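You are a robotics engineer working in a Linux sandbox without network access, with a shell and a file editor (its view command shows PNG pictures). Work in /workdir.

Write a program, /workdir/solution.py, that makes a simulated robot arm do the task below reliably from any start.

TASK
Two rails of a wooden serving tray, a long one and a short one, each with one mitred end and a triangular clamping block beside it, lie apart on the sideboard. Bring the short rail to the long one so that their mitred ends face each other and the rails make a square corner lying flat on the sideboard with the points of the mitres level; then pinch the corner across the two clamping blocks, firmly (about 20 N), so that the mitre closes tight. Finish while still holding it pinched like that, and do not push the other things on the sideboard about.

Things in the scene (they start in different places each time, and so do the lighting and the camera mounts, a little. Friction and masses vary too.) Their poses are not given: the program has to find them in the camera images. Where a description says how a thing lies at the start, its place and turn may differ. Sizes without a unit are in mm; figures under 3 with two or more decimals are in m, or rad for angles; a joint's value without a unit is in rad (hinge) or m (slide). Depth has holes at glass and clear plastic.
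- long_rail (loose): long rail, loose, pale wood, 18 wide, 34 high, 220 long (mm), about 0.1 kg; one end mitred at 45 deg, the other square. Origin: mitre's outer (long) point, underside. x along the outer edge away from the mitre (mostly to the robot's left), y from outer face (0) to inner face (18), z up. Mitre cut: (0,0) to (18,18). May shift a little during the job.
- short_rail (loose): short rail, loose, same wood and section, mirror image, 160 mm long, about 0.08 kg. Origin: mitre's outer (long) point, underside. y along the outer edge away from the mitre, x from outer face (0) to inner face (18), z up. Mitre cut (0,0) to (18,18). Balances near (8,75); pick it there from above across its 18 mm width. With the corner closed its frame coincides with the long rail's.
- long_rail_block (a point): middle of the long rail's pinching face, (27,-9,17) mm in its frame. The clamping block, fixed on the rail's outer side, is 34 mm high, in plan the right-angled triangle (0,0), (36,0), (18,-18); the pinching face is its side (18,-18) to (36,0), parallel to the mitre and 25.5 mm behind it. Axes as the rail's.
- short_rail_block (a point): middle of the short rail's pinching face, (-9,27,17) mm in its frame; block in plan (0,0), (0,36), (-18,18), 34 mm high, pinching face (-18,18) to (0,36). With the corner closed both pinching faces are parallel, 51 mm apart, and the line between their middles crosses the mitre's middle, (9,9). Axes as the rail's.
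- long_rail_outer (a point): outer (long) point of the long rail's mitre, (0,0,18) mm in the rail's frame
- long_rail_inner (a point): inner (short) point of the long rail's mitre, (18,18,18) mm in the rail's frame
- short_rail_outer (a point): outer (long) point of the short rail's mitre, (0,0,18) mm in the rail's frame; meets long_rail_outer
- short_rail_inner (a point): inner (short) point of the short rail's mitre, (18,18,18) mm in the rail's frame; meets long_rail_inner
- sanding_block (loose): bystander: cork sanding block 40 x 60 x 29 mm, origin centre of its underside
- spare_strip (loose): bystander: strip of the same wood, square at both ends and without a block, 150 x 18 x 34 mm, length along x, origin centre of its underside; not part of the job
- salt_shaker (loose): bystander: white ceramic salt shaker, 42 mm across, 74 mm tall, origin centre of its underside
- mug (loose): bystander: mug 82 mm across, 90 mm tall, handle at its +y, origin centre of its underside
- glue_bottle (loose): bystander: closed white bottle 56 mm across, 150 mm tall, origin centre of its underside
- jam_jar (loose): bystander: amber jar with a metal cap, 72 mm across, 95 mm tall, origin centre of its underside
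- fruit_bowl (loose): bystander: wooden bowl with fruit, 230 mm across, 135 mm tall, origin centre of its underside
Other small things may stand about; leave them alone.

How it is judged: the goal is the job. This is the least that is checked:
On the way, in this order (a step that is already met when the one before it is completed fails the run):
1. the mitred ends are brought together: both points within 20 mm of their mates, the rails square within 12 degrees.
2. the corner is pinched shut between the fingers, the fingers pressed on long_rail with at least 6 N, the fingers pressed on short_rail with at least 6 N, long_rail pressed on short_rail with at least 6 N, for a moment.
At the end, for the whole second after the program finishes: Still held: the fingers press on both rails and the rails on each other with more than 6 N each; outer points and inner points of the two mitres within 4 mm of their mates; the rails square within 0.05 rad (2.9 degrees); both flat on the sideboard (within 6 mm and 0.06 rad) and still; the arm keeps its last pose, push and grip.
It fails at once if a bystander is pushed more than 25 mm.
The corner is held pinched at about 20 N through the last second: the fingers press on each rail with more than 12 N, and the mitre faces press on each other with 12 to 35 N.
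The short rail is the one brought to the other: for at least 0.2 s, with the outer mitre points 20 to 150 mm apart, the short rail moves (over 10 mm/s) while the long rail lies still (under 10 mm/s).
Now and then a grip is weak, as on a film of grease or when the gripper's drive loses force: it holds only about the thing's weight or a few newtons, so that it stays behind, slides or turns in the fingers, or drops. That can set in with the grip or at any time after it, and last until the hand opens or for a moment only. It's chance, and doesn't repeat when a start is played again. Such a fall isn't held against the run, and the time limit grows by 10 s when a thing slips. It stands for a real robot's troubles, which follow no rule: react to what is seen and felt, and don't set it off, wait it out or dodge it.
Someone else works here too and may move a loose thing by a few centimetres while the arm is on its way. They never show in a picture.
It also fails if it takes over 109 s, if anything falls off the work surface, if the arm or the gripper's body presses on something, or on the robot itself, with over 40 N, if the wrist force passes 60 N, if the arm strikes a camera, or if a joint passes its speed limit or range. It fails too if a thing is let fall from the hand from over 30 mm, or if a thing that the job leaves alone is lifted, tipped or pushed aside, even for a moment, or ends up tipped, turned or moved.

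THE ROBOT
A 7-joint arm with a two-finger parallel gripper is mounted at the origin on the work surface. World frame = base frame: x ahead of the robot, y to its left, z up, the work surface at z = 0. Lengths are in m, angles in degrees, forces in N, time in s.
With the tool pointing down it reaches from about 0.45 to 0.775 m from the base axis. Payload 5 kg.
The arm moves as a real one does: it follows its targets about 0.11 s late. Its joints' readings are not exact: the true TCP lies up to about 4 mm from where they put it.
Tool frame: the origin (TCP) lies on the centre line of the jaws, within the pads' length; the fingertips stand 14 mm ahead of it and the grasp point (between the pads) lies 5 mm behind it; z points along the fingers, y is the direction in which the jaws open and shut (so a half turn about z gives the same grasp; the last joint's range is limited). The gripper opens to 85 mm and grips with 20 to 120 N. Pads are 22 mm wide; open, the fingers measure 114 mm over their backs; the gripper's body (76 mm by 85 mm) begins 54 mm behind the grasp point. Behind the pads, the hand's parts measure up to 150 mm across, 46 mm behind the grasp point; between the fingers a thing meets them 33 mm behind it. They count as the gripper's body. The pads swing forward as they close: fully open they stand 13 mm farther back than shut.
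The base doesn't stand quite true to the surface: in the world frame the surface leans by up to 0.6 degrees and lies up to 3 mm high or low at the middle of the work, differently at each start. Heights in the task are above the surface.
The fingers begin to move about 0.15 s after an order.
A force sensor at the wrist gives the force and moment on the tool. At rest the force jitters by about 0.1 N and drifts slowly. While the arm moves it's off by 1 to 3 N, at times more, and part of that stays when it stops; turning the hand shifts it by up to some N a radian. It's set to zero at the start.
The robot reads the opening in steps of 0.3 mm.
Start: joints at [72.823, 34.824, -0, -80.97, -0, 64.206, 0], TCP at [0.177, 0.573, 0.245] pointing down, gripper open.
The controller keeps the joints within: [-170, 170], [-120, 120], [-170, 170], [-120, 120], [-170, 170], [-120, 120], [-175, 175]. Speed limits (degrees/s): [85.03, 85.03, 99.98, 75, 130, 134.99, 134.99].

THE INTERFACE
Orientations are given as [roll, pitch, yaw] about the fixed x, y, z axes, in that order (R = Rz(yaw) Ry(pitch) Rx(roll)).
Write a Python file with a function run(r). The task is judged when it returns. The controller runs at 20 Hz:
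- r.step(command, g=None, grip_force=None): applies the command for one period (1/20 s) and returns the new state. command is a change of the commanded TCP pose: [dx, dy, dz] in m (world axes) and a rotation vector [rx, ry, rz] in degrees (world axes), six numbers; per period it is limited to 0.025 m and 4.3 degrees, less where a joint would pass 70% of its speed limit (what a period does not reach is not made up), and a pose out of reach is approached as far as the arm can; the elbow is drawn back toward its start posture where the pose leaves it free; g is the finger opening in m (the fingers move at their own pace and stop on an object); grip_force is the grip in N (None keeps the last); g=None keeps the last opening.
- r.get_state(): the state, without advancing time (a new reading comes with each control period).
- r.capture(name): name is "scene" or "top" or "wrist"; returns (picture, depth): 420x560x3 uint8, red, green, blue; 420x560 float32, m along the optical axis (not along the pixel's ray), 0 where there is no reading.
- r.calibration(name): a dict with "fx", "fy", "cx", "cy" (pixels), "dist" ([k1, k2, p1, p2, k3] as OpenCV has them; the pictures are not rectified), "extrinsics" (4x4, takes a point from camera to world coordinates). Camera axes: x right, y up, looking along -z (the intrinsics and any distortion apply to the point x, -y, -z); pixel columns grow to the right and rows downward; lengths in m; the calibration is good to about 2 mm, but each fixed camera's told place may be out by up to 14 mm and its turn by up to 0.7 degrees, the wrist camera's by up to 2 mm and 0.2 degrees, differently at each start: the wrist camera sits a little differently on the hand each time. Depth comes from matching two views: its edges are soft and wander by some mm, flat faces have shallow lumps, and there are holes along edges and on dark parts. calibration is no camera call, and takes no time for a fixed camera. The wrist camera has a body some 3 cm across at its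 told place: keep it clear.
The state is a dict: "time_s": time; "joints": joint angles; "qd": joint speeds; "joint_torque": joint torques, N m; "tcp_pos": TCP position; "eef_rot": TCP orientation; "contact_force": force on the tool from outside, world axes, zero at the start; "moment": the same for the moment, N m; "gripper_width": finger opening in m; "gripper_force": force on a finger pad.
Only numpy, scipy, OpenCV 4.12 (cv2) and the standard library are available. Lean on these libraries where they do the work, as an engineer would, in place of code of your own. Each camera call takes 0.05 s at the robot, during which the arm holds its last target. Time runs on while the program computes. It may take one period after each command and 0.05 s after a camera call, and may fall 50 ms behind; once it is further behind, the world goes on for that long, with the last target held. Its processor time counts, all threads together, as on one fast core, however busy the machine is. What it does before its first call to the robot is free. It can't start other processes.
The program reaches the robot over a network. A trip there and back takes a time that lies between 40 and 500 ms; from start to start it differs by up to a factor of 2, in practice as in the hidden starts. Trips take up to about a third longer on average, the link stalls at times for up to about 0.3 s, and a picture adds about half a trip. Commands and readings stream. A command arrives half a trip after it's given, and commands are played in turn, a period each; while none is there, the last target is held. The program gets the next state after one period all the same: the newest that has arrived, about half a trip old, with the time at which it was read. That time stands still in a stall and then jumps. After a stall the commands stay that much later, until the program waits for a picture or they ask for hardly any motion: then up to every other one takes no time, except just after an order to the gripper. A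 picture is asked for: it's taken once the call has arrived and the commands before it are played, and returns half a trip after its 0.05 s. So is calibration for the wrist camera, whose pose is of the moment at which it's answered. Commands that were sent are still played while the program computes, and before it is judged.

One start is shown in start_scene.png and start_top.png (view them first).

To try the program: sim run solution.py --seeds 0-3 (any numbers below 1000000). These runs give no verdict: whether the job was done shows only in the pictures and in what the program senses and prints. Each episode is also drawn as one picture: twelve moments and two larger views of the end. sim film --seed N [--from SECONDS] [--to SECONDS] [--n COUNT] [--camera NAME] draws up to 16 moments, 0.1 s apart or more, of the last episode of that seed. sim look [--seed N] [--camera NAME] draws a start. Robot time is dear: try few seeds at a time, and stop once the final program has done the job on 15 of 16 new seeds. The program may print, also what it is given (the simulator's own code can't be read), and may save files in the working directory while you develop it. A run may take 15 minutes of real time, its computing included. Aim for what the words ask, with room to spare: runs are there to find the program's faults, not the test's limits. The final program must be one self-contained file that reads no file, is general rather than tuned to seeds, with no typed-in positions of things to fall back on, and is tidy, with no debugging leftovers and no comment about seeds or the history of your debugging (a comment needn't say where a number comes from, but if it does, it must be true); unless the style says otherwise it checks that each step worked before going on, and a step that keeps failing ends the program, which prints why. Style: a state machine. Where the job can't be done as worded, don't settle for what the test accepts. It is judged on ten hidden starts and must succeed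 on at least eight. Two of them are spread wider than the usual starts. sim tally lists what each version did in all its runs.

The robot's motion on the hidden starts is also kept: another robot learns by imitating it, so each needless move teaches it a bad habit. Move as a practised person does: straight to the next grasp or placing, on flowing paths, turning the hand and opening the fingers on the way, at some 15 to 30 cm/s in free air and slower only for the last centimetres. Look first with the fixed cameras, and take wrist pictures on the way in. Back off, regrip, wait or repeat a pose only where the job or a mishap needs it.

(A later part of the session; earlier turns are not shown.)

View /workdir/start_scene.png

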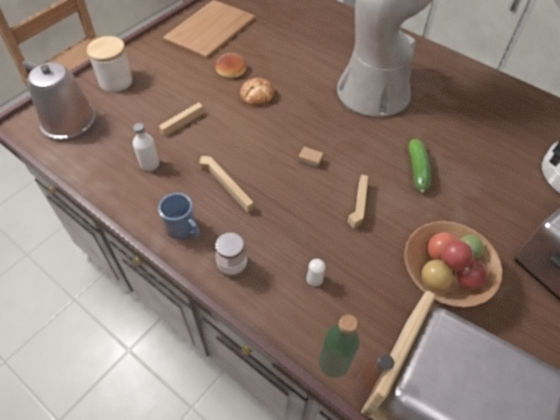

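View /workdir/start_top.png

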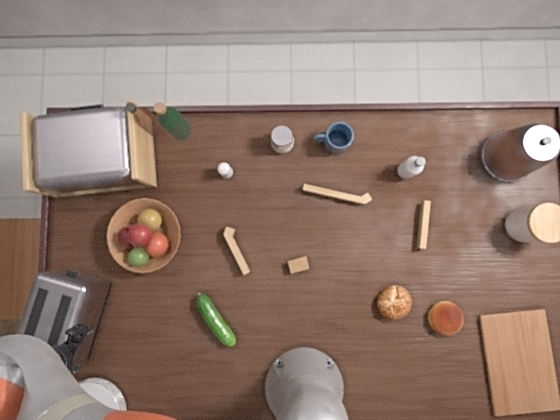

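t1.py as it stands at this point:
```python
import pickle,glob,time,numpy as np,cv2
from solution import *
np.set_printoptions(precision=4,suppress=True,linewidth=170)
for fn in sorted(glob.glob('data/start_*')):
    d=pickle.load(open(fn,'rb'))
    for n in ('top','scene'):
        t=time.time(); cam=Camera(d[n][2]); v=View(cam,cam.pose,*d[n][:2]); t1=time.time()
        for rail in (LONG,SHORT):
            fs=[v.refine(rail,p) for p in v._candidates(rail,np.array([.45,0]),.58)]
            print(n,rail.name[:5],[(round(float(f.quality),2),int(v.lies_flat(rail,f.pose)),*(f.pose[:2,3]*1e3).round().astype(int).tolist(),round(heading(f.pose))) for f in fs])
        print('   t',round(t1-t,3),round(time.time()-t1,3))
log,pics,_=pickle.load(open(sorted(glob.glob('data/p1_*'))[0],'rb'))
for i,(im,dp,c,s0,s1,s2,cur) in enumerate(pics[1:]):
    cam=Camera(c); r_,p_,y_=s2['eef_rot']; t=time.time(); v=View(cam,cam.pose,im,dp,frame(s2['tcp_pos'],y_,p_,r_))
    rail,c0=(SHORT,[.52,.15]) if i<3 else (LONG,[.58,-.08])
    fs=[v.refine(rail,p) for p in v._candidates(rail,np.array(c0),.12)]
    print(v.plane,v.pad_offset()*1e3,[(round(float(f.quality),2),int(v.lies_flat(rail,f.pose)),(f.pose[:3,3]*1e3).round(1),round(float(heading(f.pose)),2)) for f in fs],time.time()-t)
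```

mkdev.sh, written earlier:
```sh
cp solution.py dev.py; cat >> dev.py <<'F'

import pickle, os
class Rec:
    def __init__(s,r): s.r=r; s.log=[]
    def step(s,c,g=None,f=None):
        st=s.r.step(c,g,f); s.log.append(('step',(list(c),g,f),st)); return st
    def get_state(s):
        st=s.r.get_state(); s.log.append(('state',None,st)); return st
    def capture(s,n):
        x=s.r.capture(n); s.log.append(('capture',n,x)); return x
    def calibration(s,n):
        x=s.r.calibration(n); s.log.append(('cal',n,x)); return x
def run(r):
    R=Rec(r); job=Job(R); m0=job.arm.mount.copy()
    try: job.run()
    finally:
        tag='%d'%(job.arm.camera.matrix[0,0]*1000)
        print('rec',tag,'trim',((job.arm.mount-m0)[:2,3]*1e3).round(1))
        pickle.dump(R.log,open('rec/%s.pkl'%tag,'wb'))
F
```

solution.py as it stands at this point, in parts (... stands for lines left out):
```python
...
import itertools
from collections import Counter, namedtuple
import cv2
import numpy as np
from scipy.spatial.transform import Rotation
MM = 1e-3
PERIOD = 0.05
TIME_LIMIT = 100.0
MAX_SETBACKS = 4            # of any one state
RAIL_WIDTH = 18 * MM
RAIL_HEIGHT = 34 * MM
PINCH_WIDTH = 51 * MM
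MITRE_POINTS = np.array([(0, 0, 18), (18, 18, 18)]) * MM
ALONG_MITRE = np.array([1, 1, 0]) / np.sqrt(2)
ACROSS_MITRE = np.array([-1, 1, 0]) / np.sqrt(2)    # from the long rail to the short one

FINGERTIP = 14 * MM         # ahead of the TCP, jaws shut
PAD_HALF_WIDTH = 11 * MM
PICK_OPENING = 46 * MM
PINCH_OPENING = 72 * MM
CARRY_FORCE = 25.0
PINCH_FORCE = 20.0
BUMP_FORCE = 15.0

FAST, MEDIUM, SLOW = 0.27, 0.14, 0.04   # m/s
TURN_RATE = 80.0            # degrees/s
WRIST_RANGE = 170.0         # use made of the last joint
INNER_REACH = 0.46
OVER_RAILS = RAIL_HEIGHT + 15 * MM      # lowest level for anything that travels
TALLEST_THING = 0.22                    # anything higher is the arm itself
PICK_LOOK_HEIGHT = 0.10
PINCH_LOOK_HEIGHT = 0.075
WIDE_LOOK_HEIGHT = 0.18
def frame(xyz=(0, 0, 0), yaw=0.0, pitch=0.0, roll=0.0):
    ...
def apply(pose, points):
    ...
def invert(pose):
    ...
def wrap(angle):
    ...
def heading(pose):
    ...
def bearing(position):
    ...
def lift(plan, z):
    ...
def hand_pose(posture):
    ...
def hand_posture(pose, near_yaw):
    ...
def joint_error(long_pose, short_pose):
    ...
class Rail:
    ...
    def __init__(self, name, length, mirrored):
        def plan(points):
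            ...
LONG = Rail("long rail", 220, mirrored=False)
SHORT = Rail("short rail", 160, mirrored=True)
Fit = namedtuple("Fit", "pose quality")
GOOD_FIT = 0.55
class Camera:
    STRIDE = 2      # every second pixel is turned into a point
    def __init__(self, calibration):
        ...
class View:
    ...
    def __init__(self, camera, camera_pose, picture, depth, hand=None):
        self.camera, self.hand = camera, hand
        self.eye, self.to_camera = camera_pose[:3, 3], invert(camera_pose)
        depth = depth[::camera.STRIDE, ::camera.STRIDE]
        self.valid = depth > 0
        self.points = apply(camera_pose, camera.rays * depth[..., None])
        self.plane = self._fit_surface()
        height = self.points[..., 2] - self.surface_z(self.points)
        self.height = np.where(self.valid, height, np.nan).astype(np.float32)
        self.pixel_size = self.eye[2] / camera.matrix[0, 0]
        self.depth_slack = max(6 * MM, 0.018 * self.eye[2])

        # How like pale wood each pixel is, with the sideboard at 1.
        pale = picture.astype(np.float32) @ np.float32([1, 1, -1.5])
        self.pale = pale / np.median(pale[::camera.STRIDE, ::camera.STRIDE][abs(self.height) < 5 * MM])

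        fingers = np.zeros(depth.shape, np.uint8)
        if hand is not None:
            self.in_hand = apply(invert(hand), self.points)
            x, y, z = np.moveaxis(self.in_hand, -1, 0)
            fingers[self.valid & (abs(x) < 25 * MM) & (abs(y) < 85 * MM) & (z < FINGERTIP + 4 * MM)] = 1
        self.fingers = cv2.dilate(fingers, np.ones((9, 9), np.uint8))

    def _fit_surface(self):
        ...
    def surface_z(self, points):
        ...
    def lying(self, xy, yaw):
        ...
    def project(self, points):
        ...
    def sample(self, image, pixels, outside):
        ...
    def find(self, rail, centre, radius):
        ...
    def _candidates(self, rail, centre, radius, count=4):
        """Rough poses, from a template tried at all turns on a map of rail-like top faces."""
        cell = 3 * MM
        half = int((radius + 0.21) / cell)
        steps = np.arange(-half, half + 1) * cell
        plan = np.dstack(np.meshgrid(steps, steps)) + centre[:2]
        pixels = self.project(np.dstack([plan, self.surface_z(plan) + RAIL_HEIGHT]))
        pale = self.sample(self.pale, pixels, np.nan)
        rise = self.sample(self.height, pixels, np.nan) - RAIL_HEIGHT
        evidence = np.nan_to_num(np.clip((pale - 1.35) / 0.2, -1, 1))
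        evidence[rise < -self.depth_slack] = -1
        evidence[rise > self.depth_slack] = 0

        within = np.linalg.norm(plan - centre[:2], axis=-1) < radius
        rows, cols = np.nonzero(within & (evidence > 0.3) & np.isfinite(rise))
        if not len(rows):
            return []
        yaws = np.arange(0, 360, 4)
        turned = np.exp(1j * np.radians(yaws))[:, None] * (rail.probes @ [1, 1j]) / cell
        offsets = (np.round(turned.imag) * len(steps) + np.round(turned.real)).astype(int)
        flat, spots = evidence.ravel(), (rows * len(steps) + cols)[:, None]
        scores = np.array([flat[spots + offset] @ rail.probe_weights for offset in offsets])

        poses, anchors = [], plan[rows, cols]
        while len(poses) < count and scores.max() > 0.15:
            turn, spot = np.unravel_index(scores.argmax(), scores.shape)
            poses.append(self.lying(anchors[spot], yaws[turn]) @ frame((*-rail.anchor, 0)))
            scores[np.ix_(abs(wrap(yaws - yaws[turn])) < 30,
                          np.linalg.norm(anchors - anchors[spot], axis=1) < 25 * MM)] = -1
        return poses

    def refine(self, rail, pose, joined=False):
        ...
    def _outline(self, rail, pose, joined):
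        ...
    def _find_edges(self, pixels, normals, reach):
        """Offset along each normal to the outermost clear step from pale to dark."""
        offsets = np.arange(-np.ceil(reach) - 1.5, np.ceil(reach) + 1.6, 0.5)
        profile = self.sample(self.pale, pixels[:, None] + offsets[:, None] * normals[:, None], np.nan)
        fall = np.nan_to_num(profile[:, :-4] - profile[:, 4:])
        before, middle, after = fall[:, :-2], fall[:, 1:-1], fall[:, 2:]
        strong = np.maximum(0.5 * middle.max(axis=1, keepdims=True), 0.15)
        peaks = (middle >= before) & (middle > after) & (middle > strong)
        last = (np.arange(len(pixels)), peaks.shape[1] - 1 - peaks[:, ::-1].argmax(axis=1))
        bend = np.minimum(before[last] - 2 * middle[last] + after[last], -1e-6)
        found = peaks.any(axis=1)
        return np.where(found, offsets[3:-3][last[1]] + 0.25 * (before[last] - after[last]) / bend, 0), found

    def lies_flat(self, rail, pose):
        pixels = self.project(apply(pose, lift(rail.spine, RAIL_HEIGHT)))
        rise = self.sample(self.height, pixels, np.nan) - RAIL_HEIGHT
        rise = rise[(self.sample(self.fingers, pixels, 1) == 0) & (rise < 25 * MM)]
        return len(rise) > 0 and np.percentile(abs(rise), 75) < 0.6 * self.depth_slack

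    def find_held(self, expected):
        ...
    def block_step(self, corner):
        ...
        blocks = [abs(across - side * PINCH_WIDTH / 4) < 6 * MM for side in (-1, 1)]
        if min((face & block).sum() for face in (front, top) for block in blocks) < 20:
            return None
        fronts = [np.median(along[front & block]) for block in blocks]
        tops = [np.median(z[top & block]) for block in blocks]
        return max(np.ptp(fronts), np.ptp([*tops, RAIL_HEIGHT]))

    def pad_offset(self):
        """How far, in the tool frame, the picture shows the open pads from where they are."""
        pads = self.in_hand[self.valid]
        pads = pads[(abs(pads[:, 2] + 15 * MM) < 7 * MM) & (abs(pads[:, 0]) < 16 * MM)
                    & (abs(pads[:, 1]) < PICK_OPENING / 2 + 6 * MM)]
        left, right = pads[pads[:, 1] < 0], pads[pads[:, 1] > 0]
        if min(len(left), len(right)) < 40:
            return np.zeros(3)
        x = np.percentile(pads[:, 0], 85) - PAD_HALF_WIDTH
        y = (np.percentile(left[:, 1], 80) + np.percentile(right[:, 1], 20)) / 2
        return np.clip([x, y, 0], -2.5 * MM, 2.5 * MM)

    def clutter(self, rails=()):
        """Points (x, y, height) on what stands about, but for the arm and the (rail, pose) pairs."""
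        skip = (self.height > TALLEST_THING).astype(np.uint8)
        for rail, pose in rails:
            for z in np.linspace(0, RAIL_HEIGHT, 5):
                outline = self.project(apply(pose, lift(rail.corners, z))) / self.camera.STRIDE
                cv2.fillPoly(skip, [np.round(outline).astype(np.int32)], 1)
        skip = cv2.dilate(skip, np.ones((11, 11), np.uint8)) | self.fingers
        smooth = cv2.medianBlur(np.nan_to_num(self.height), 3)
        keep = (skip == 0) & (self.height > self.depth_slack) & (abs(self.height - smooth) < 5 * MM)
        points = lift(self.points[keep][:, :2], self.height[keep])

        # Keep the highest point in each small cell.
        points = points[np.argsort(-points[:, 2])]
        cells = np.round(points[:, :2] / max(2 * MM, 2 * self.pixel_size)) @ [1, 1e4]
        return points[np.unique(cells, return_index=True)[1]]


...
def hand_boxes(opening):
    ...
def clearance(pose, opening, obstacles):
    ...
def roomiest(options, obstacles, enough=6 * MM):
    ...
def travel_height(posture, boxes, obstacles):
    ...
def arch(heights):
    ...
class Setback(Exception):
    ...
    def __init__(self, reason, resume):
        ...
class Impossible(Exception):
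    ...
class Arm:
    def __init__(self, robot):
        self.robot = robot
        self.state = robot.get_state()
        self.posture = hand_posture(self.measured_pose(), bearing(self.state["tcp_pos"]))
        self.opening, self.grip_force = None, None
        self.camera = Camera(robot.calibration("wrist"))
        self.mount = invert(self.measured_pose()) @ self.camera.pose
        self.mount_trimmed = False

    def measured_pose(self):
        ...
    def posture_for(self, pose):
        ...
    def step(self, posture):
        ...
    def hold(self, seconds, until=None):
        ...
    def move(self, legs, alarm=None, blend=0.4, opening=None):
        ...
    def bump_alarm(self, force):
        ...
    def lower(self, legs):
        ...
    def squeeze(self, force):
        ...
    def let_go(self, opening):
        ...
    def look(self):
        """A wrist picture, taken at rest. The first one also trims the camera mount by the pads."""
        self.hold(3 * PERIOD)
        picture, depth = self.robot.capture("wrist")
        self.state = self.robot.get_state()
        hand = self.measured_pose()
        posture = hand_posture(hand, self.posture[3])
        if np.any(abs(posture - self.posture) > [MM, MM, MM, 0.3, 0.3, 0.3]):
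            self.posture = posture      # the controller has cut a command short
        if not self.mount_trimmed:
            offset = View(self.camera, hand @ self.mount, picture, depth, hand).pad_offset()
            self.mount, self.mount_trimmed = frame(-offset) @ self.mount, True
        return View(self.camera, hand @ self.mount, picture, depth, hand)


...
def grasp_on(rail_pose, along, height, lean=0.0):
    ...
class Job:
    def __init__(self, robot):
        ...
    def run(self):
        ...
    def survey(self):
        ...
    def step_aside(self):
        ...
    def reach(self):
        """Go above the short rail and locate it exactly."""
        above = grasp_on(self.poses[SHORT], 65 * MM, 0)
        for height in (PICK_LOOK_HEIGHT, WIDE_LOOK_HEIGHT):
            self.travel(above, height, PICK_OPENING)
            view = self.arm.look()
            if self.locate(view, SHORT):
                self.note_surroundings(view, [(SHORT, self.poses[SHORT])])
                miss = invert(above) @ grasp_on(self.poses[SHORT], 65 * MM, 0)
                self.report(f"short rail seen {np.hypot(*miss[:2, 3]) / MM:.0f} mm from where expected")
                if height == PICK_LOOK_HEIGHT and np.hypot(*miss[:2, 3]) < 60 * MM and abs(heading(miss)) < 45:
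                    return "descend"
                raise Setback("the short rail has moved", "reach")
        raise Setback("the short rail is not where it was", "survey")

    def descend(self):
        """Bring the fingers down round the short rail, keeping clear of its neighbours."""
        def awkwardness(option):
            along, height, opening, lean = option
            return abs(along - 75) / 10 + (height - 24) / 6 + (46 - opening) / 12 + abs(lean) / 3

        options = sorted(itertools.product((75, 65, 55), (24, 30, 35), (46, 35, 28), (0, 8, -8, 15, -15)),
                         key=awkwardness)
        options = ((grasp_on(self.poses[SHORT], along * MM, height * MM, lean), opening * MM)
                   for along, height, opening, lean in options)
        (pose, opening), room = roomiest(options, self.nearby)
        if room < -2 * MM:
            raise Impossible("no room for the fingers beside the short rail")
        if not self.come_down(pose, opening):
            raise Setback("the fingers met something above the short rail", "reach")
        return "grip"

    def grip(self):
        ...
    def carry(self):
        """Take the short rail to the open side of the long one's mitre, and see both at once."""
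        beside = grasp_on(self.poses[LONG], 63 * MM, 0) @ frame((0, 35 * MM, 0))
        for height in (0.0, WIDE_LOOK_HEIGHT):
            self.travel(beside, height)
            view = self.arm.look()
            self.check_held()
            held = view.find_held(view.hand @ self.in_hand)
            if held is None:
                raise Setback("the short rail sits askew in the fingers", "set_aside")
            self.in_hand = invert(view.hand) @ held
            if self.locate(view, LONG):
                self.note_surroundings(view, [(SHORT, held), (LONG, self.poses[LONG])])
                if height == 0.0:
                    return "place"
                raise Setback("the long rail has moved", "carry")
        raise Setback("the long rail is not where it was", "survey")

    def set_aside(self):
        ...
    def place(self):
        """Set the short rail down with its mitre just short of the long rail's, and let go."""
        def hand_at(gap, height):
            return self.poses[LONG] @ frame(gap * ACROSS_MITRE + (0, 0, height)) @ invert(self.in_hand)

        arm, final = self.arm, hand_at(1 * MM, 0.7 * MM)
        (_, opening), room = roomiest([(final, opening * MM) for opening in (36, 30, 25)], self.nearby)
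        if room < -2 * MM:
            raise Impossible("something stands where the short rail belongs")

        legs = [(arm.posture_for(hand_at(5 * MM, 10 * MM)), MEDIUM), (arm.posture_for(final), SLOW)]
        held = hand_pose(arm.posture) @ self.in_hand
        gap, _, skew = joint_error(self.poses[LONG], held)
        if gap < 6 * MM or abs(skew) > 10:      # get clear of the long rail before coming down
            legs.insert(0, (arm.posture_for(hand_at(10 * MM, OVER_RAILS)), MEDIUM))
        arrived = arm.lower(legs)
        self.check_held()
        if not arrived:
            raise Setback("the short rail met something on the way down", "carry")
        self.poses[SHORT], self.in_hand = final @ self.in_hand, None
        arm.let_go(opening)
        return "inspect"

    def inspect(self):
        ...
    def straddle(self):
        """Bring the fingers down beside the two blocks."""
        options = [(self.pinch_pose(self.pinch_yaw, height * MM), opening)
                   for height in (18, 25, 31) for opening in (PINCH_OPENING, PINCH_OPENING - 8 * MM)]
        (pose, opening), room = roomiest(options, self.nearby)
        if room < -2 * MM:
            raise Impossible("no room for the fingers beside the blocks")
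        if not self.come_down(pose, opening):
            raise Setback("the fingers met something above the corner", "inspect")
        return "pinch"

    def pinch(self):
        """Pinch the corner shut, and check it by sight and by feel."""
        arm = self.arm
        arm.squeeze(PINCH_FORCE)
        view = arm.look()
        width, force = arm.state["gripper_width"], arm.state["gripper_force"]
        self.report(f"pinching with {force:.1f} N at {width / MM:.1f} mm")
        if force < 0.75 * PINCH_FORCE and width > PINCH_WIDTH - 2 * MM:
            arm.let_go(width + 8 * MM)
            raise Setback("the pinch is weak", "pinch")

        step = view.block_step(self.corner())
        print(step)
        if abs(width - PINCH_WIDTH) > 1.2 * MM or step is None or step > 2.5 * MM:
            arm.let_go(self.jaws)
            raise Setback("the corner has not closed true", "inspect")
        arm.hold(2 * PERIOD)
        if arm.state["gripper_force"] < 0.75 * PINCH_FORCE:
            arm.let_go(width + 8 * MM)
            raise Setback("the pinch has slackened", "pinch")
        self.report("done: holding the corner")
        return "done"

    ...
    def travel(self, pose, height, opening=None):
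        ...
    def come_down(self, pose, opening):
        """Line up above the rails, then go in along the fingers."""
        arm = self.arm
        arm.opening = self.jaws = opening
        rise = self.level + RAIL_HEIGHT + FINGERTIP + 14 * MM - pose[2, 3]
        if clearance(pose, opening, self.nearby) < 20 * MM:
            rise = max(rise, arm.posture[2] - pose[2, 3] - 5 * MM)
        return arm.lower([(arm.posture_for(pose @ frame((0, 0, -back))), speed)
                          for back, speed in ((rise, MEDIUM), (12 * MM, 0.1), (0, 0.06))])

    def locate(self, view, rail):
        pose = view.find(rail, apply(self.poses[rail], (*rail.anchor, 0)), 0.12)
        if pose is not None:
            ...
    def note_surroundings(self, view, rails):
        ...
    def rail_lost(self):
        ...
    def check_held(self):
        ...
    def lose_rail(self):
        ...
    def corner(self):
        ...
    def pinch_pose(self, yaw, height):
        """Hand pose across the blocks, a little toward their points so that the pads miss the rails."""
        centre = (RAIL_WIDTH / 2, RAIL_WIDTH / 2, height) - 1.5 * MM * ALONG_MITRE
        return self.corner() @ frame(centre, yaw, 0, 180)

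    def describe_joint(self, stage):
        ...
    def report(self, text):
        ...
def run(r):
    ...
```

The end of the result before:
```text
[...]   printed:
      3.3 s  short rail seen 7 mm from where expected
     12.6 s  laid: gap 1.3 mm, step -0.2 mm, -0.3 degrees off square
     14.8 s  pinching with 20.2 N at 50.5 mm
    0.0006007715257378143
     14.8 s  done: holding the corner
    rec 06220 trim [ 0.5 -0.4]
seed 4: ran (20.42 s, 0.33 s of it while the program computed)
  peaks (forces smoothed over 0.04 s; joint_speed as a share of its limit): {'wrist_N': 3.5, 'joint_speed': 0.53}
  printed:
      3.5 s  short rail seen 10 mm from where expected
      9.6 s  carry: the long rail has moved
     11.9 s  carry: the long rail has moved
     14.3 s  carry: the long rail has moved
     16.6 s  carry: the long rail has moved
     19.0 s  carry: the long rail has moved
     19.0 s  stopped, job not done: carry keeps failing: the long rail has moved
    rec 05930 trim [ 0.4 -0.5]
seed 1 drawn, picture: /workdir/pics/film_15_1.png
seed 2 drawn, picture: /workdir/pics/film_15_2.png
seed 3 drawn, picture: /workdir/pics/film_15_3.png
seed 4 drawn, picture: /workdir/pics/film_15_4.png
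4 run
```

```bash
cd /workdir; cat > sh2.py <<'E'
import pickle,sys,numpy as np,cv2
ims=[]
for t in sys.argv[1:]:
    L=pickle.load(open('rec/%s.pkl'%t,'rb'))
    a=[x[0] for k,n,x in L if k=='capture']; a=(a+[a[0]*0]*4)[:4]; ims.append(np.hstack(a))
cv2.imwrite('v.png',cv2.resize(np.vstack(ims)[:,:,::-1],None,fx=.85,fy=.85,interpolation=cv2.INTER_AREA))
E
python3 sh2.py 06567 05985 06220 05930
```

View /workdir/v.png

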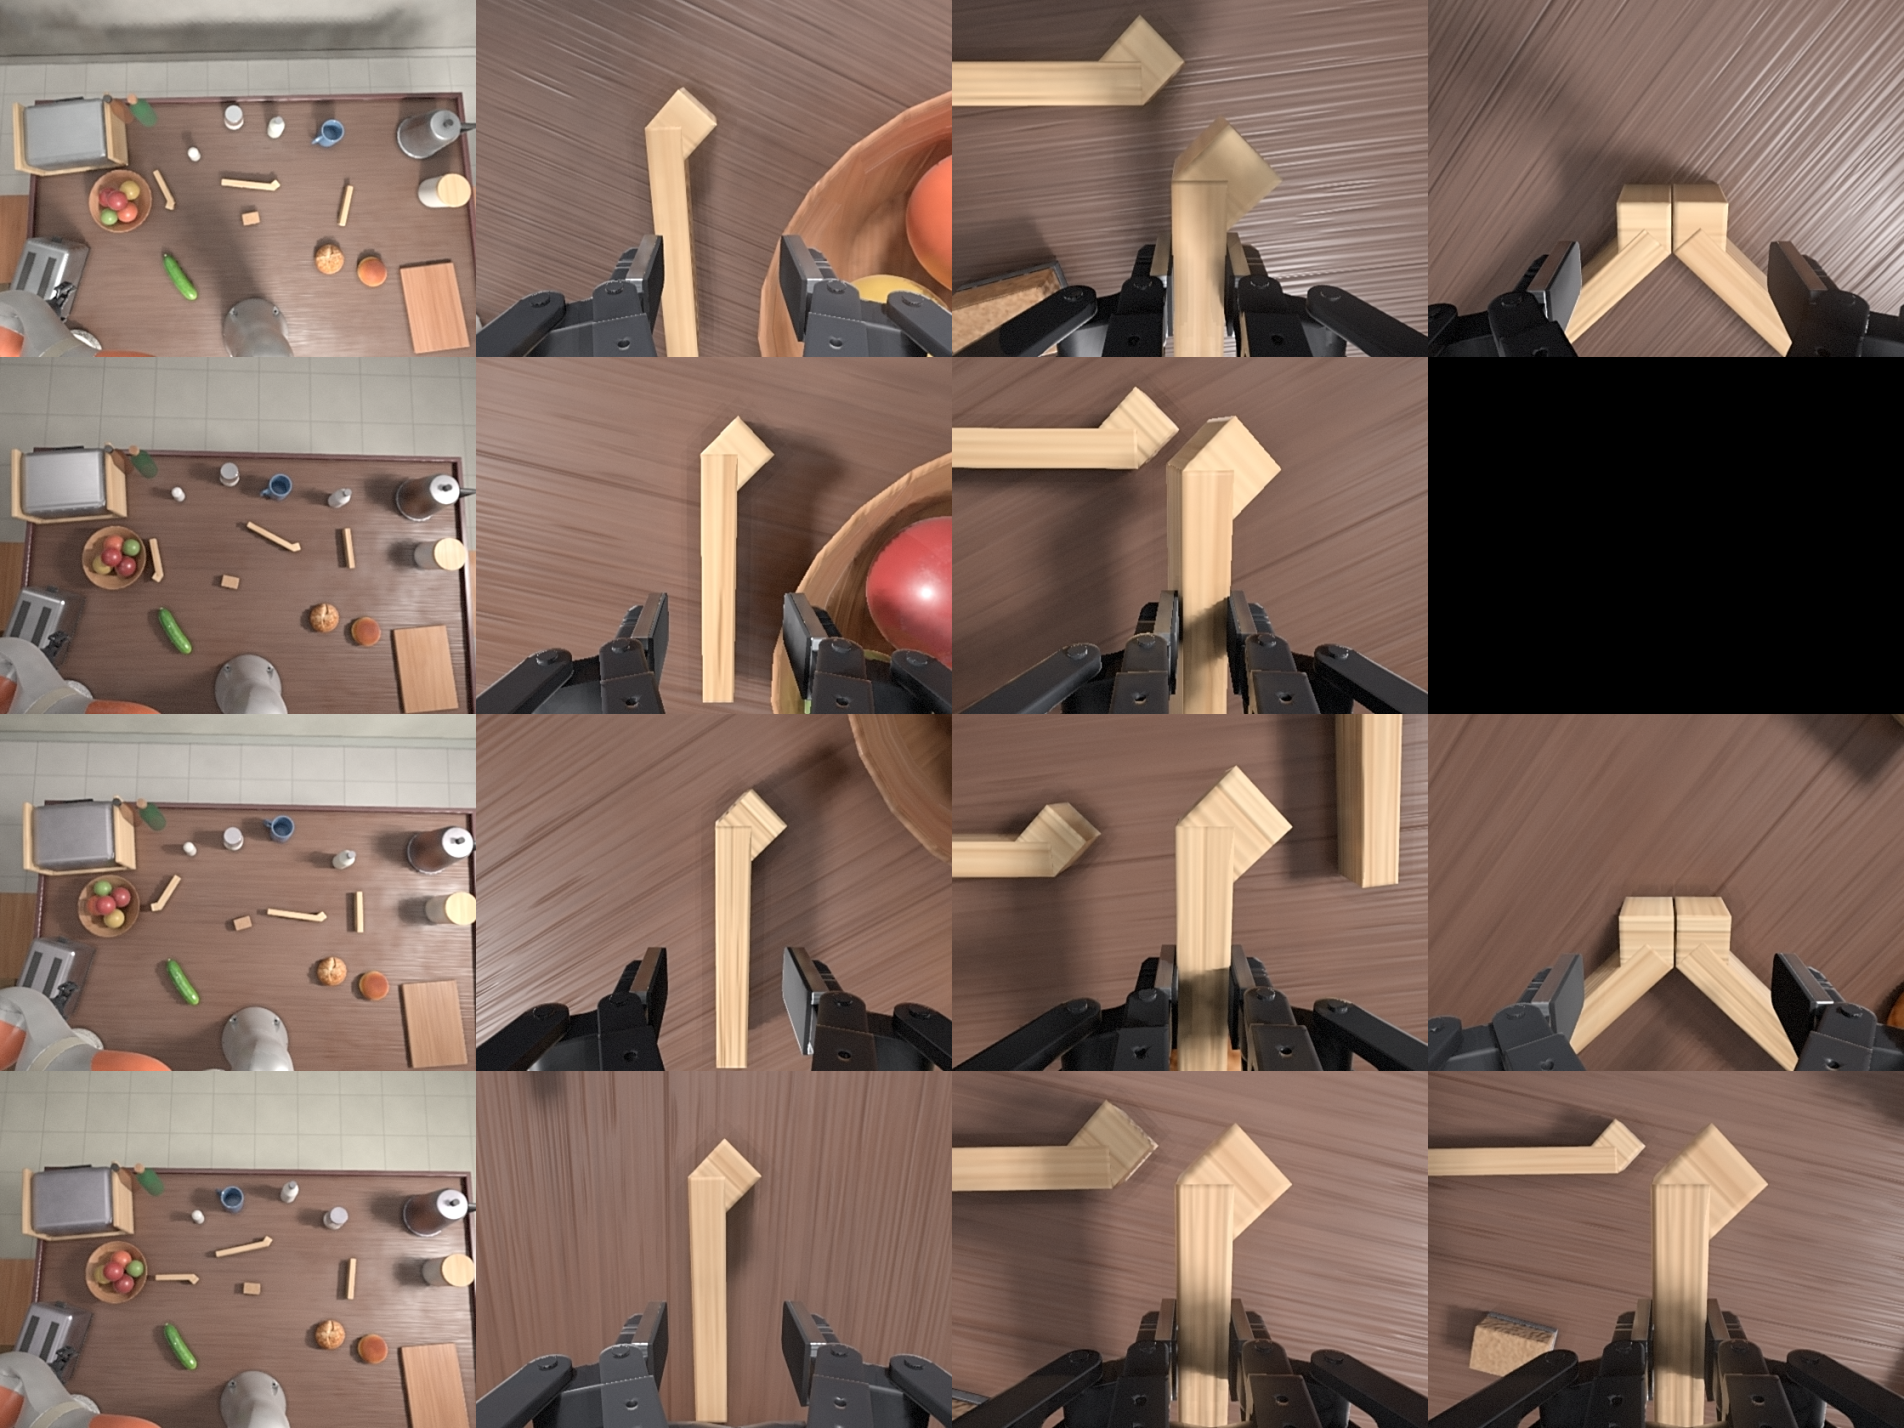

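```bash
cd /workdir; cat > rp.py <<'E'
import pickle,numpy as np,cv2,glob
from solution import *
np.set_printoptions(precision=2,suppress=True,linewidth=170)
def load(t):
    L=pickle.load(open('rec/%s.pkl'%t,'rb')); out=[]; cal={}; mount=None; trimmed=False
    def P(s): r,p,y=s['eef_rot']; return frame(s['tcp_pos'],y,p,r)
    for i,(k,n,x) in enumerate(L):
        if k=='cal':
            cal[n]=Camera(x)
            if n=='wrist': mount=invert(P(L[0][2]))@cal[n].pose
        if k=='capture':
            if n=='wrist':
                s=L[i+1][2]; h=P(s)
                if not trimmed: mount=frame(-View(cal[n],h@mount,*x,h).pad_offset())@mount; trimmed=True
                v=View(cal[n],h@mount,*x,h); v.s=s
            else: v=View(cal[n],cal[n].pose,*x)
            v.im=x[0]; v.name=n; out.append(v)
    return out
E
cat > t2.py <<'E'
from rp import *
rows=[]
for t,i in (('06567',2),('05930',2),('06567',3),('06567',0)):
    v=load(t)[i]; I=v.im.astype(np.float32); R,G,B=np.moveaxis(I,-1,0)
    fs=[(R+G-1.5*B)/260,(G-B+10)/80,((G-B)/(R+G+B+20)+.02)/.15]
    rows.append(np.hstack([np.clip(f*255,0,255).astype(np.uint8) for f in fs]))
cv2.imwrite('v.png',np.vstack(rows))
v=load('05985')[2]
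held=v.find_held(v.hand@invert(grasp_on(np.eye(4),.075,.03))); L=v.find(LONG,v.hand[:3,3],.15)
print(invert(v.hand)@held)
c=v.clutter([(SHORT,held),(LONG,L)]); print(len(c)); print(apply(invert(v.hand),c)[:40]*1e3)
E
python3 t2.py
```

View /workdir/v.png

```text
[[ 0.01 -1.    0.    0.07]
 [-1.   -0.01  0.    0.01]
 [ 0.   -0.   -1.    0.04]
 [ 0.    0.    0.    1.  ]]
100
[[ 77.66   7.72  79.61]
 [ 76.46   6.27  69.02]
 [ 74.06   3.18  38.61]
 [ 75.52   4.39  64.53]
 [ 73.33   2.38  36.37]
 [ 72.01   1.04  37.63]
 [ 70.67  -0.27  41.18]
 [ 70.73  -0.75  52.07]
 [ 72.61  -0.12  81.13]
 [ 68.57  -2.44  40.5 ]
 [ 69.99  -1.49  53.77]
 [ 67.2   -3.89  38.66]
 [ 69.18  -3.69  79.01]
 [ 65.18  -6.03  36.01]
 [ 66.52  -4.61  37.81]
 [ 68.3   -4.57  81.96]
 [ 64.5   -6.74  36.02]
 [ 62.53  -8.81  33.47]
 [ 64.35  -7.94  66.73]
 [ 60.86 -10.68  26.78]
 [ 61.5  -10.01  27.11]
 [ 58.18 -11.04  18.54]
 [ 59.18 -11.18  22.26]
 [ 61.4  -11.08  59.35]
 [ 55.51 -11.78  19.92]
 [ 56.26 -11.71  18.76]
 [ 58.33 -12.65  25.06]
 [ 49.15 -11.8   18.78]
 [ 49.78 -11.8   18.98]
 [ 52.79 -11.86  21.1 ]
 [ 55.14 -12.63  23.87]
 [ 56.82 -13.47  27.4 ]
 [ 56.99 -14.52  33.85]
 [ 46.4  -11.87  19.55]
 [ 48.01 -11.76  17.64]
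 [ 49.19 -12.69  23.37]
 [ 52.05 -13.89  33.99]
 [ 52.93 -13.79  32.31]
 [ 55.38 -14.69  36.32]
 [ 41.36 -12.02  21.44]]
```

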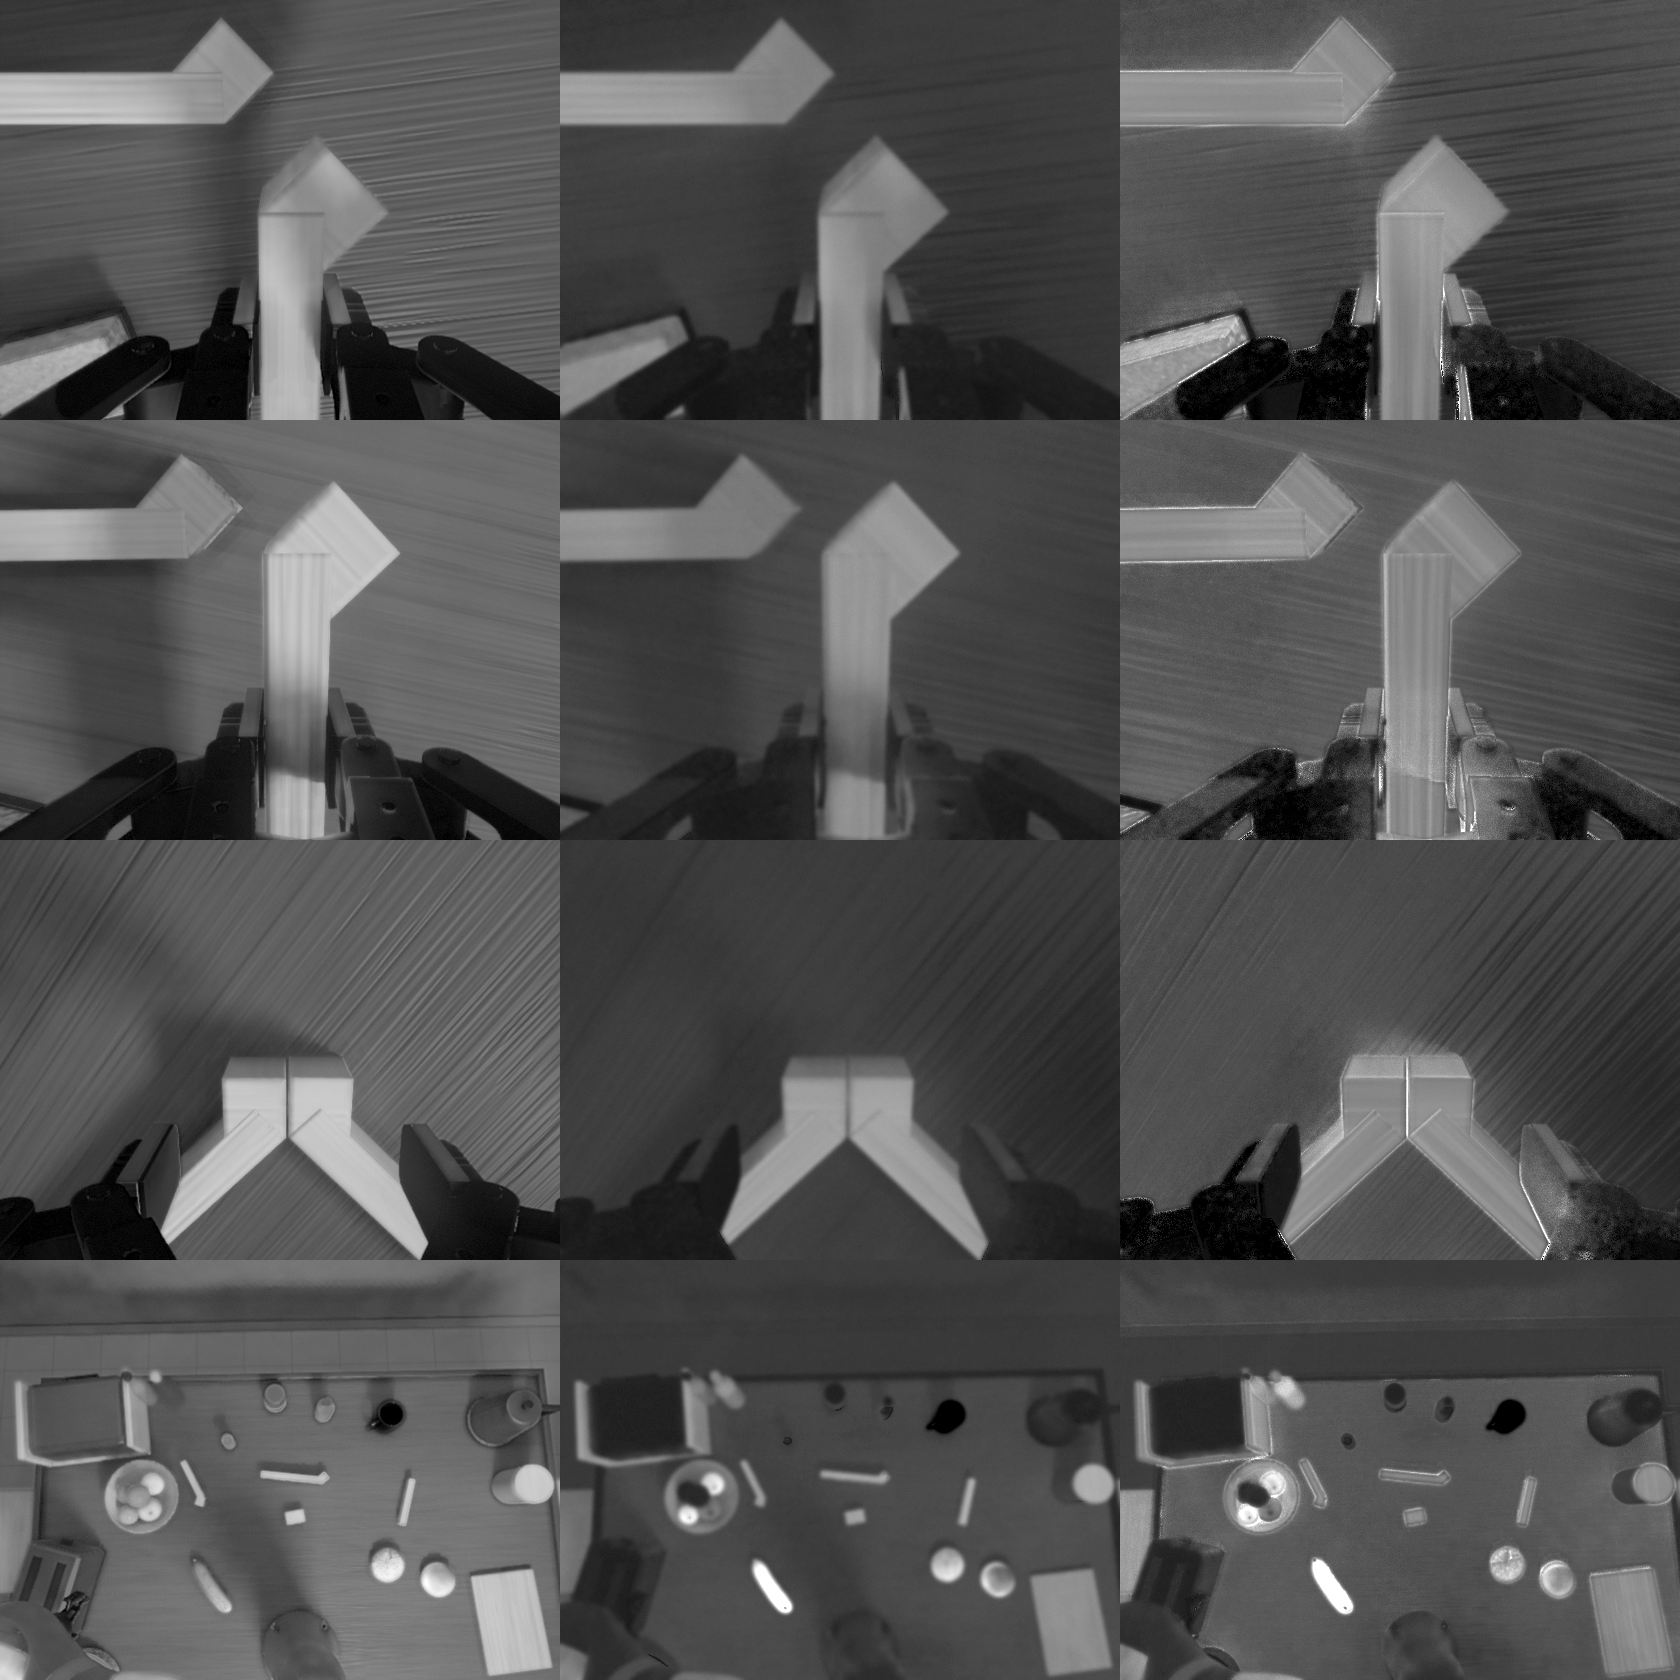

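```bash
cd /workdir; python3 - <<'E'
s=open('solution.py').read()
def rep(a,b):
    global s
    assert s.count(a)==1,(s.count(a),a); s=s.replace(a,b)
def cut(a,b,new=''):
    global s
    i=s.index(a); j=s.index(b,i); s=s[:i]+new+s[j:]
cut("        # How like pale wood","        fingers = np.zeros",'''        # How like pale wood each pixel is, with the sideboard at 0. Close up, yellowness tells the
        # two apart in shadow and glare alike; from afar brightness is needed for sharp edges.
        mix = (0, 4, -3.6) if hand is not None else (1.1, 1.1, -1.65)
        pale = picture.astype(np.float32) @ np.float32(mix)
        board, sparse = abs(self.height) < 5 * MM, np.s_[::camera.STRIDE, ::camera.STRIDE]
        self.pale = (pale - np.median(pale[sparse][board])) / np.float32(np.median(picture[sparse][board, 1]))

''')
rep('''        pale = self.sample(self.pale, pixels, np.nan)
        rise = self.sample(self.height, pixels, np.nan) - RAIL_HEIGHT
        evidence = np.nan_to_num(np.clip((pale - 1.35) / 0.2, -1, 1))
''','''        rise = self.sample(self.height, pixels, np.nan) - RAIL_HEIGHT
        evidence = np.nan_to_num(np.clip((self.sample(self.pale, pixels, np.nan) - 0.35) / 0.2, -1, 1))
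        if self.hand is not None:       # close up, depth alone is sharp enough
            evidence[np.isfinite(rise)] = 1
''')
rep("np.maximum(0.5 * middle","np.maximum(0.4 * middle")
cut("    def pad_offset(self):","    def clutter(")
rep('''        skip = cv2.dilate(skip, np.ones((11, 11), np.uint8)) | self.fingers
''','''        fringe = 7 if self.hand is None else 23     # soft depth edges leave false points
        skip = cv2.dilate(skip, np.ones((fringe, fringe), np.uint8))
        skip |= cv2.dilate(self.fingers, np.ones((15, 15), np.uint8))
''')
cut("        if not self.mount_trimmed:","        return View(self.camera, hand @ self.mount, picture, depth, hand)\n")
rep("        self.mount_trimmed = False\n","")
rep(" The first one also trims the camera mount by the pads.","")
rep("PAD_HALF_WIDTH = 11 * MM\n","")
rep("PICK_OPENING = 46 * MM","FULL_OPENING = 85 * MM")
s=s.replace("PICK_OPENING","FULL_OPENING")
rep("self.arm.let_go(FULL_OPENING)","self.arm.let_go(2 * RAIL_WIDTH)")
rep("CARRY_FORCE = 25.0","CARRY_FORCE = 22.0")
rep("if height == PICK_LOOK_HEIGHT and np.hypot","if np.hypot")
rep('''                if height == 0.0:
                    return "place"
                raise Setback("the long rail has moved", "carry")
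''','''                return "place"
''')
cut("        legs = [(arm.posture_for(hand_at(5","        self.check_held()\n        if not arrived",'''        arrived = arm.lower([(arm.posture_for(hand_at(10 * MM, RAIL_HEIGHT + 10 * MM)), MEDIUM),
                             (arm.posture_for(hand_at(4 * MM, 9 * MM)), MEDIUM),
                             (arm.posture_for(final), SLOW)])
''')
cut("        rise = self.level + RAIL_HEIGHT + FINGERTIP","        return arm.lower([(arm.posture_for(pose @",'''        rise = self.level + RAIL_HEIGHT + FINGERTIP + 14 * MM - pose[2, 3]
        midway = hand_pose(arm.posture)
        midway[2, 3] = pose[2, 3] + rise
        width = arm.state["gripper_width"]
        if min(clearance(p, width, self.nearby) for p in (pose @ frame((0, 0, -rise / 2)), midway)) < 10 * MM:
            # A tight spot: stay up until the hand is lined up and the fingers have narrowed.
            rise = max(rise, arm.posture[2] - pose[2, 3])
            arm.move([(arm.posture_for(pose @ frame((0, 0, -rise))), 0.1)])
''')
rep("- 1.5 * MM * ALONG_MITRE","- 2 * MM * ALONG_MITRE")
rep("        print(step)\n","")
rep('''        self.report("done: holding the corner")''','''        self.report(f"done: holding the corner, its blocks level within {step / MM:.1f} mm")''')
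rep('''        (pose, opening), room = roomiest(options, self.nearby)
        if room < -2 * MM:
            raise Impossible("no room for the fingers beside the short rail")''','''        (pose, opening), room = roomiest(options, self.nearby)
        print('DBG',np.round(hand_posture(invert(self.poses[SHORT])@pose,0),3),opening,round(room,4))
        if room < -2 * MM:
            raise Impossible("no room for the fingers beside the short rail")''')
open('solution.py','w').write(s)
r=open('rp.py').read()
r='\n'.join(l for l in r.split('\n') if 'pad_offset' not in l); open('rp.py','w').write(r)
E
sed -i "s/,'trim'.*/)/" mkdev.sh
cat > t3.py <<'E'
from rp import *
import sys,os
for f in sys.argv[1:] or sorted(glob.glob('rec/*.pkl')):
    t=os.path.basename(f).split('.')[0]; print('==',t)
    for v in load(t)[:6]:
        o=[]; rails=[]
        for rail in (LONG,SHORT):
            c,r=(np.array([.45,0]),.58) if v.hand is None else (v.hand[:3,3],.15)
            fs=[x for x in [v.refine(rail,p) for p in v._candidates(rail,c,r)] if v.lies_flat(rail,x.pose)]
            if fs:
                b=max(fs,key=lambda f:f.quality); sec=max([0]+[x.quality for x in fs if np.linalg.norm((x.pose-b.pose)[:2,3])>.005])
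                o.append('%s %.2f/%.2f %s %.2f'%(rail.name[0],b.quality,sec,(b.pose[:3,3]*1e3).round(1),heading(b.pose)))
                if b.quality>GOOD_FIT: rails.append((rail,b.pose))
        if v.hand is not None and abs(v.s['gripper_width']-.018)<.003:
            h=v.find_held(v.hand@invert(grasp_on(np.eye(4),.07,.03)))
            if h is None: o.append('HELD NONE')
            else: rails.append((SHORT,h)); o.append('held %.2f %s'%(v.refine(SHORT,h).quality,hand_posture(invert(h)@v.hand,0)*[1e3,1e3,1e3,1,1,1]))
        print(v.name,' | '.join(o),'clutter',len(v.clutter(rails)))
E
python3 t3.py; python3 t1.py 2>&1 | grep -v '^   t' | cut -c1-150 | head -32
```

```text
== 05930
top l 0.97/0.14 [604.5 -63.4 -15.1] 102.59 | s 0.99/0.41 [451.5 218.4 -13.8] 1.34 clutter 4120
wrist l 0.19/0.15 [468.  221.9   3.6] 86.90 | s 1.00/0.14 [459.6 212.    3.6] 2.26 clutter 0
wrist l 0.99/0.07 [610.8 -68.1   2.8] 103.42 | s 0.08/0.00 [606.2 -63.5   2.8] 26.63 | held 0.94 [  9.32  74.51  23.83 -90.05  -0.09  -0.  ] clutter 0
wrist l 1.00/0.07 [610.6 -68.1   2.6] 103.34 | s 0.14/0.07 [572.3  93.2   2.3] -166.63 | held 0.88 [  9.49  74.5   23.83 -90.23  -0.07   0.  ] clutter 231
wrist l 0.79/0.08 [611.  -68.1   2.8] 103.46 | s 0.12/0.11 [579.6  35.1   2.5] -159.62 | held 0.90 [  9.34  74.5   23.82 -90.1   -0.09   0.  ] clutter 0
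wrist l 0.99/0.10 [610.6 -68.2   2.7] 103.37 | s 0.12/0.07 [573.4  54.8   2.5] -158.59 | held 0.88 [  9.32  74.54  23.85 -90.08  -0.05   0.  ] clutter 240
== 05985
top l 0.93/0.14 [ 529.6 -189.1    8.9] 62.67 | s 1.00/0.29 [399.8 344.1  13. ] -76.40 clutter 4210
wrist l 0.14/0.09 [591.5 389.1   3.9] -166.41 | s 1.00/0.07 [390.2 340.3   2.7] -76.34 clutter 897
wrist l 0.99/0.00 [ 528.7 -202.5   -0. ] 62.46 | s 0.14/0.09 [592.  -80.6   0.7] 152.59 | held 0.55 [ 10.28  73.6   36.05 -90.69  -0.04  -0.  ] clutter 0
== 06220
top l 0.96/0.29 [ 463.1 -273.1    1.3] 83.36 | s 1.00/0.34 [471.7 386.9  -2.1] -120.43 clutter 4203
wrist l 0.29/0.22 [641.4 295.5   2.6] 149.92 | s 1.00/0.00 [472.3 393.3   0.4] -120.03 clutter 841
wrist l 0.95/0.11 [ 446.6 -240.8   -1.2] 83.56 | s 0.15/0.00 [ 445.8 -237.3   -1.2] 9.87 | held 0.72 [ 10.06  74.61  24.05 -90.57  -0.04   0.  ] clutter 583
wrist l 0.99/0.55 [ 446.9 -240.2   -1.2] 83.27 | s 0.80/0.54 [ 446.  -241.3   -1.2] 83.00 clutter 7
wrist  clutter 0
== 06567
top l 1.00/0.21 [529.6 -87.4  -5.2] 82.98 | s 0.96/0.36 [445.3 322.6  -0.3] -63.45 clutter 4293
wrist l 0.28/0.14 [472.4 295.5   3.2] 22.78 | s 0.99/0.00 [460.2 298.9   3.3] -63.07 clutter 1556
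wrist l 0.90/0.00 [ 537.5 -108.3    3.2] 83.14 | s 0.08/0.00 [ 535.5 -102.1    3.2] 4.07 | held 0.84 [  7.95  52.9   23.6  -90.54   0.02  -0.  ] clutter 76
wrist l 0.89/0.52 [ 538.8 -107.8    3.3] 82.98 | s 0.89/0.57 [ 537.9 -108.9    3.3] 82.58 clutter 0
wrist  clutter 0
== 452337
top l 1.00/0.21 [ 579.8 -111.5    1.3] 68.73 | s 1.00/0.21 [498.7 134.9   3.5] -61.76 clutter 4421
wrist l 0.14/0.11 [667.2 227.5   7.2] -151.38 | s 1.00/0.07 [491.6 131.6   6.2] -61.32 clutter 319
wrist l 0.14/0.00 [652.5 219.5   6.8] -151.31 | s 1.00/0.00 [491.5 131.2   6. ] -61.24 clutter 350
wrist l 0.98/0.09 [ 567.7 -114.4    4.2] 69.52 | s 0.64/0.14 [ 535.  -150.5    4. ] -20.52 | held 1.00 [ 10.24  73.31  24.27 -90.27   0.17   0.  ] clutter 0
wrist l 0.97/0.60 [ 568.8 -113.4    4.6] 69.37 | s 0.79/0.49 [ 567.3 -113.7    4.6] 69.15 clutter 0
wrist  clutter 0
top long  [(0.99, 1, 580, -112, 69), (0.0, 1, 646, 107, -111), (0.14, 1, 583, -103, 69), (0.21, 0, 514, 123, 28)]
top short [(1.0, 1, 499, 135, -62), (0.0, 1, 568, -92, -21), (0.0, 1, 586, -48, -21), (0.14, 1, 622, -473, 81)]
scene long  [(0.7, 1, 557, -111, 69), (0.0, 1, 623, 111, -111), (0.53, 1, 617, 94, -111), (0.29, 1, 572, -70, 69)]
scene short [(0.73, 1, 478, 136, -62), (0.21, 1, 563, -46, -21), (0.36, 0, 600, -464, 85), (0.21, 1, 617, 47, 159)]
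top long  [(1.0, 1, 530, -87, 83), (1.0, 1, 530, -87, 83), (0.0, 1, 540, 141, -97), (0.21, 1, 537, 121, -97)]
top short [(0.95, 1, 445, 323, -63), (0.36, 1, 514, -67, -7), (0.0, 1, 523, -368, 75), (0.29, 1, 547, 80, 175)]
scene long  [(0.9, 1, 542, -111, 83), (0.0, 1, 551, 121, -97), (0.0, 0, 547, 87, -97), (0.54, 1, 541, -106, 83)]
scene short [(0.75, 1, 456, 302, -62), (0.48, 1, 527, -78, -7), (0.14, 1, 530, -56, -7), (0.43, 0, 538, -384, 78)]
top long  [(0.93, 1, 530, -189, 63), (0.0, 1, 618, 20, -117), (0.14, 1, 617, 19, -117), (0.14, 1, 545, -158, 62)]
top short [(1.0, 1, 400, 344, -76), (0.07, 1, 619, -376, 97), (0.0, 1, 568, 366, 103), (0.29, 1, 602, -42, 155)]
scene long  [(0.64, 1, 508, -179, 63), (0.07, 1, 599, 35, -118), (0.64, 1, 508, -179, 63), (0.48, 0, 589, 14, -118)]
scene short [(0.77, 1, 382, 355, -76), (0.14, 1, 519, -117, -28), (0.07, 1, 583, -33, 153), (0.07, 1, 551, 378, 104)]
top long  [(0.95, 1, 605, -63, 103), (0.0, 1, 537, 155, -77), (0.14, 1, 596, -29, 102), (0.14, 1, 540, 142, -77)]
top short [(0.99, 1, 452, 219, 1), (0.07, 1, 574, -7, 13), (0.0, 1, 537, -385, 84), (0.39, 1, 565, 95, -165)]
scene long  [(0.52, 1, 603, -69, 104), (0.07, 1, 533, 151, -77), (0.14, 1, 603, -67, 103), (0.07, 0, 541, 119, -77)]
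scene short [(0.66, 1, 448, 211, 3), (0.29, 1, 574, -16, 15), (0.0, 1, 372, -352, -95), (0.29, 1, 543, -384, 86)]
top long  [(0.94, 1, 463, -273, 83), (0.86, 1, 463, -272, 83), (0.14, 1, 472, -42, -97), (0.36, 0, 468, -228, 83)]
top short [(1.0, 1, 472, 387, -120), (0.21, 1, 453, -213, -6), (0.29, 1, 482, -100, 174), (0.14, 1, 402, -391, -89)]
scene long  [(0.81, 1, 466, -264, 84), (0.07, 1, 473, -34, -97), (0.07, 1, 470, -61, -97), (0.41, 1, 468, -224, 83)]
scene short [(0.97, 1, 471, 395, -120), (0.36, 1, 571, -389, 94), (0.07, 1, 454, -199, -6), (0.0, 1, 491, -31, 174)]
top long  [(0.98, 1, 593, -138, 69), (0.14, 1, 656, 80, -111), (0.21, 1, 603, -110, 69), (0.21, 1, 380, 262, 112)]
top short [(0.89, 1, 357, 269, 22), (0.29, 1, 648, 18, 162), (0.07, 1, 585, -110, -20), (0.21, 1, 577, -132, -20)]
scene long  [(0.81, 1, 597, -148, 70), (0.07, 1, 658, 77, -110), (0.0, 1, 599, -141, 70), (0.32, 1, 652, 60, -111)]
scene short [(0.85, 1, 353, 258, 23), (0.07, 0, 582, -359, 101), (0.29, 1, 601, -85, -20), (0.23, 1, 587, -115, -20)]
top long  [(0.98, 1, 510, -127, 81), (0.0, 1, 528, 102, -99), (1.0, 1, 510, -126, 81), (0.07, 1, 525, 88, -98)]
top short [(1.0, 1, 551, 291, -137), (0.07, 1, 587, -428, 100), (0.07, 1, 418, -438, -81), (0.07, 1, 503, -64, -9)]
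scene long  [(0.89, 1, 495, -114, 81), (0.07, 1, 515, 117, -100), (0.21, 1, 496, -105, 80), (0.0, 1, 509, 80, -100)]
scene short [(0.79, 1, 540, 300, -137), (0.07, 1, 526, 73, 171), (0.29, 1, 487, -52, -10), (0.07, 1, 641, 164, 42)]
top long  [(0.94, 1, 622, -210, 62), (0.0, 1, 713, -1, -118), (0.0, 1, 635, -184, 62), (0.14, 1, 712, -4, -118)]
top short [(0.7, 1, 538, 240, -17), (0.0, 1, 537, -362, 107), (0.29, 1, 699, -62, 153), (0.29, 1, 373, -393, -73)]
scene long  [(0.81, 1, 635, -203, 62), (0.29, 1, 728, 11, -118), (0.14, 1, 643, -187, 62), (0.0, 1, 732, 18, -118)]
scene short [(0.95, 1, 552, 245, -16), (0.21, 1, 389, -386, -72), (0.07, 1, 617, 402, 163), (0.07, 1, 554, -352, 107)]
```

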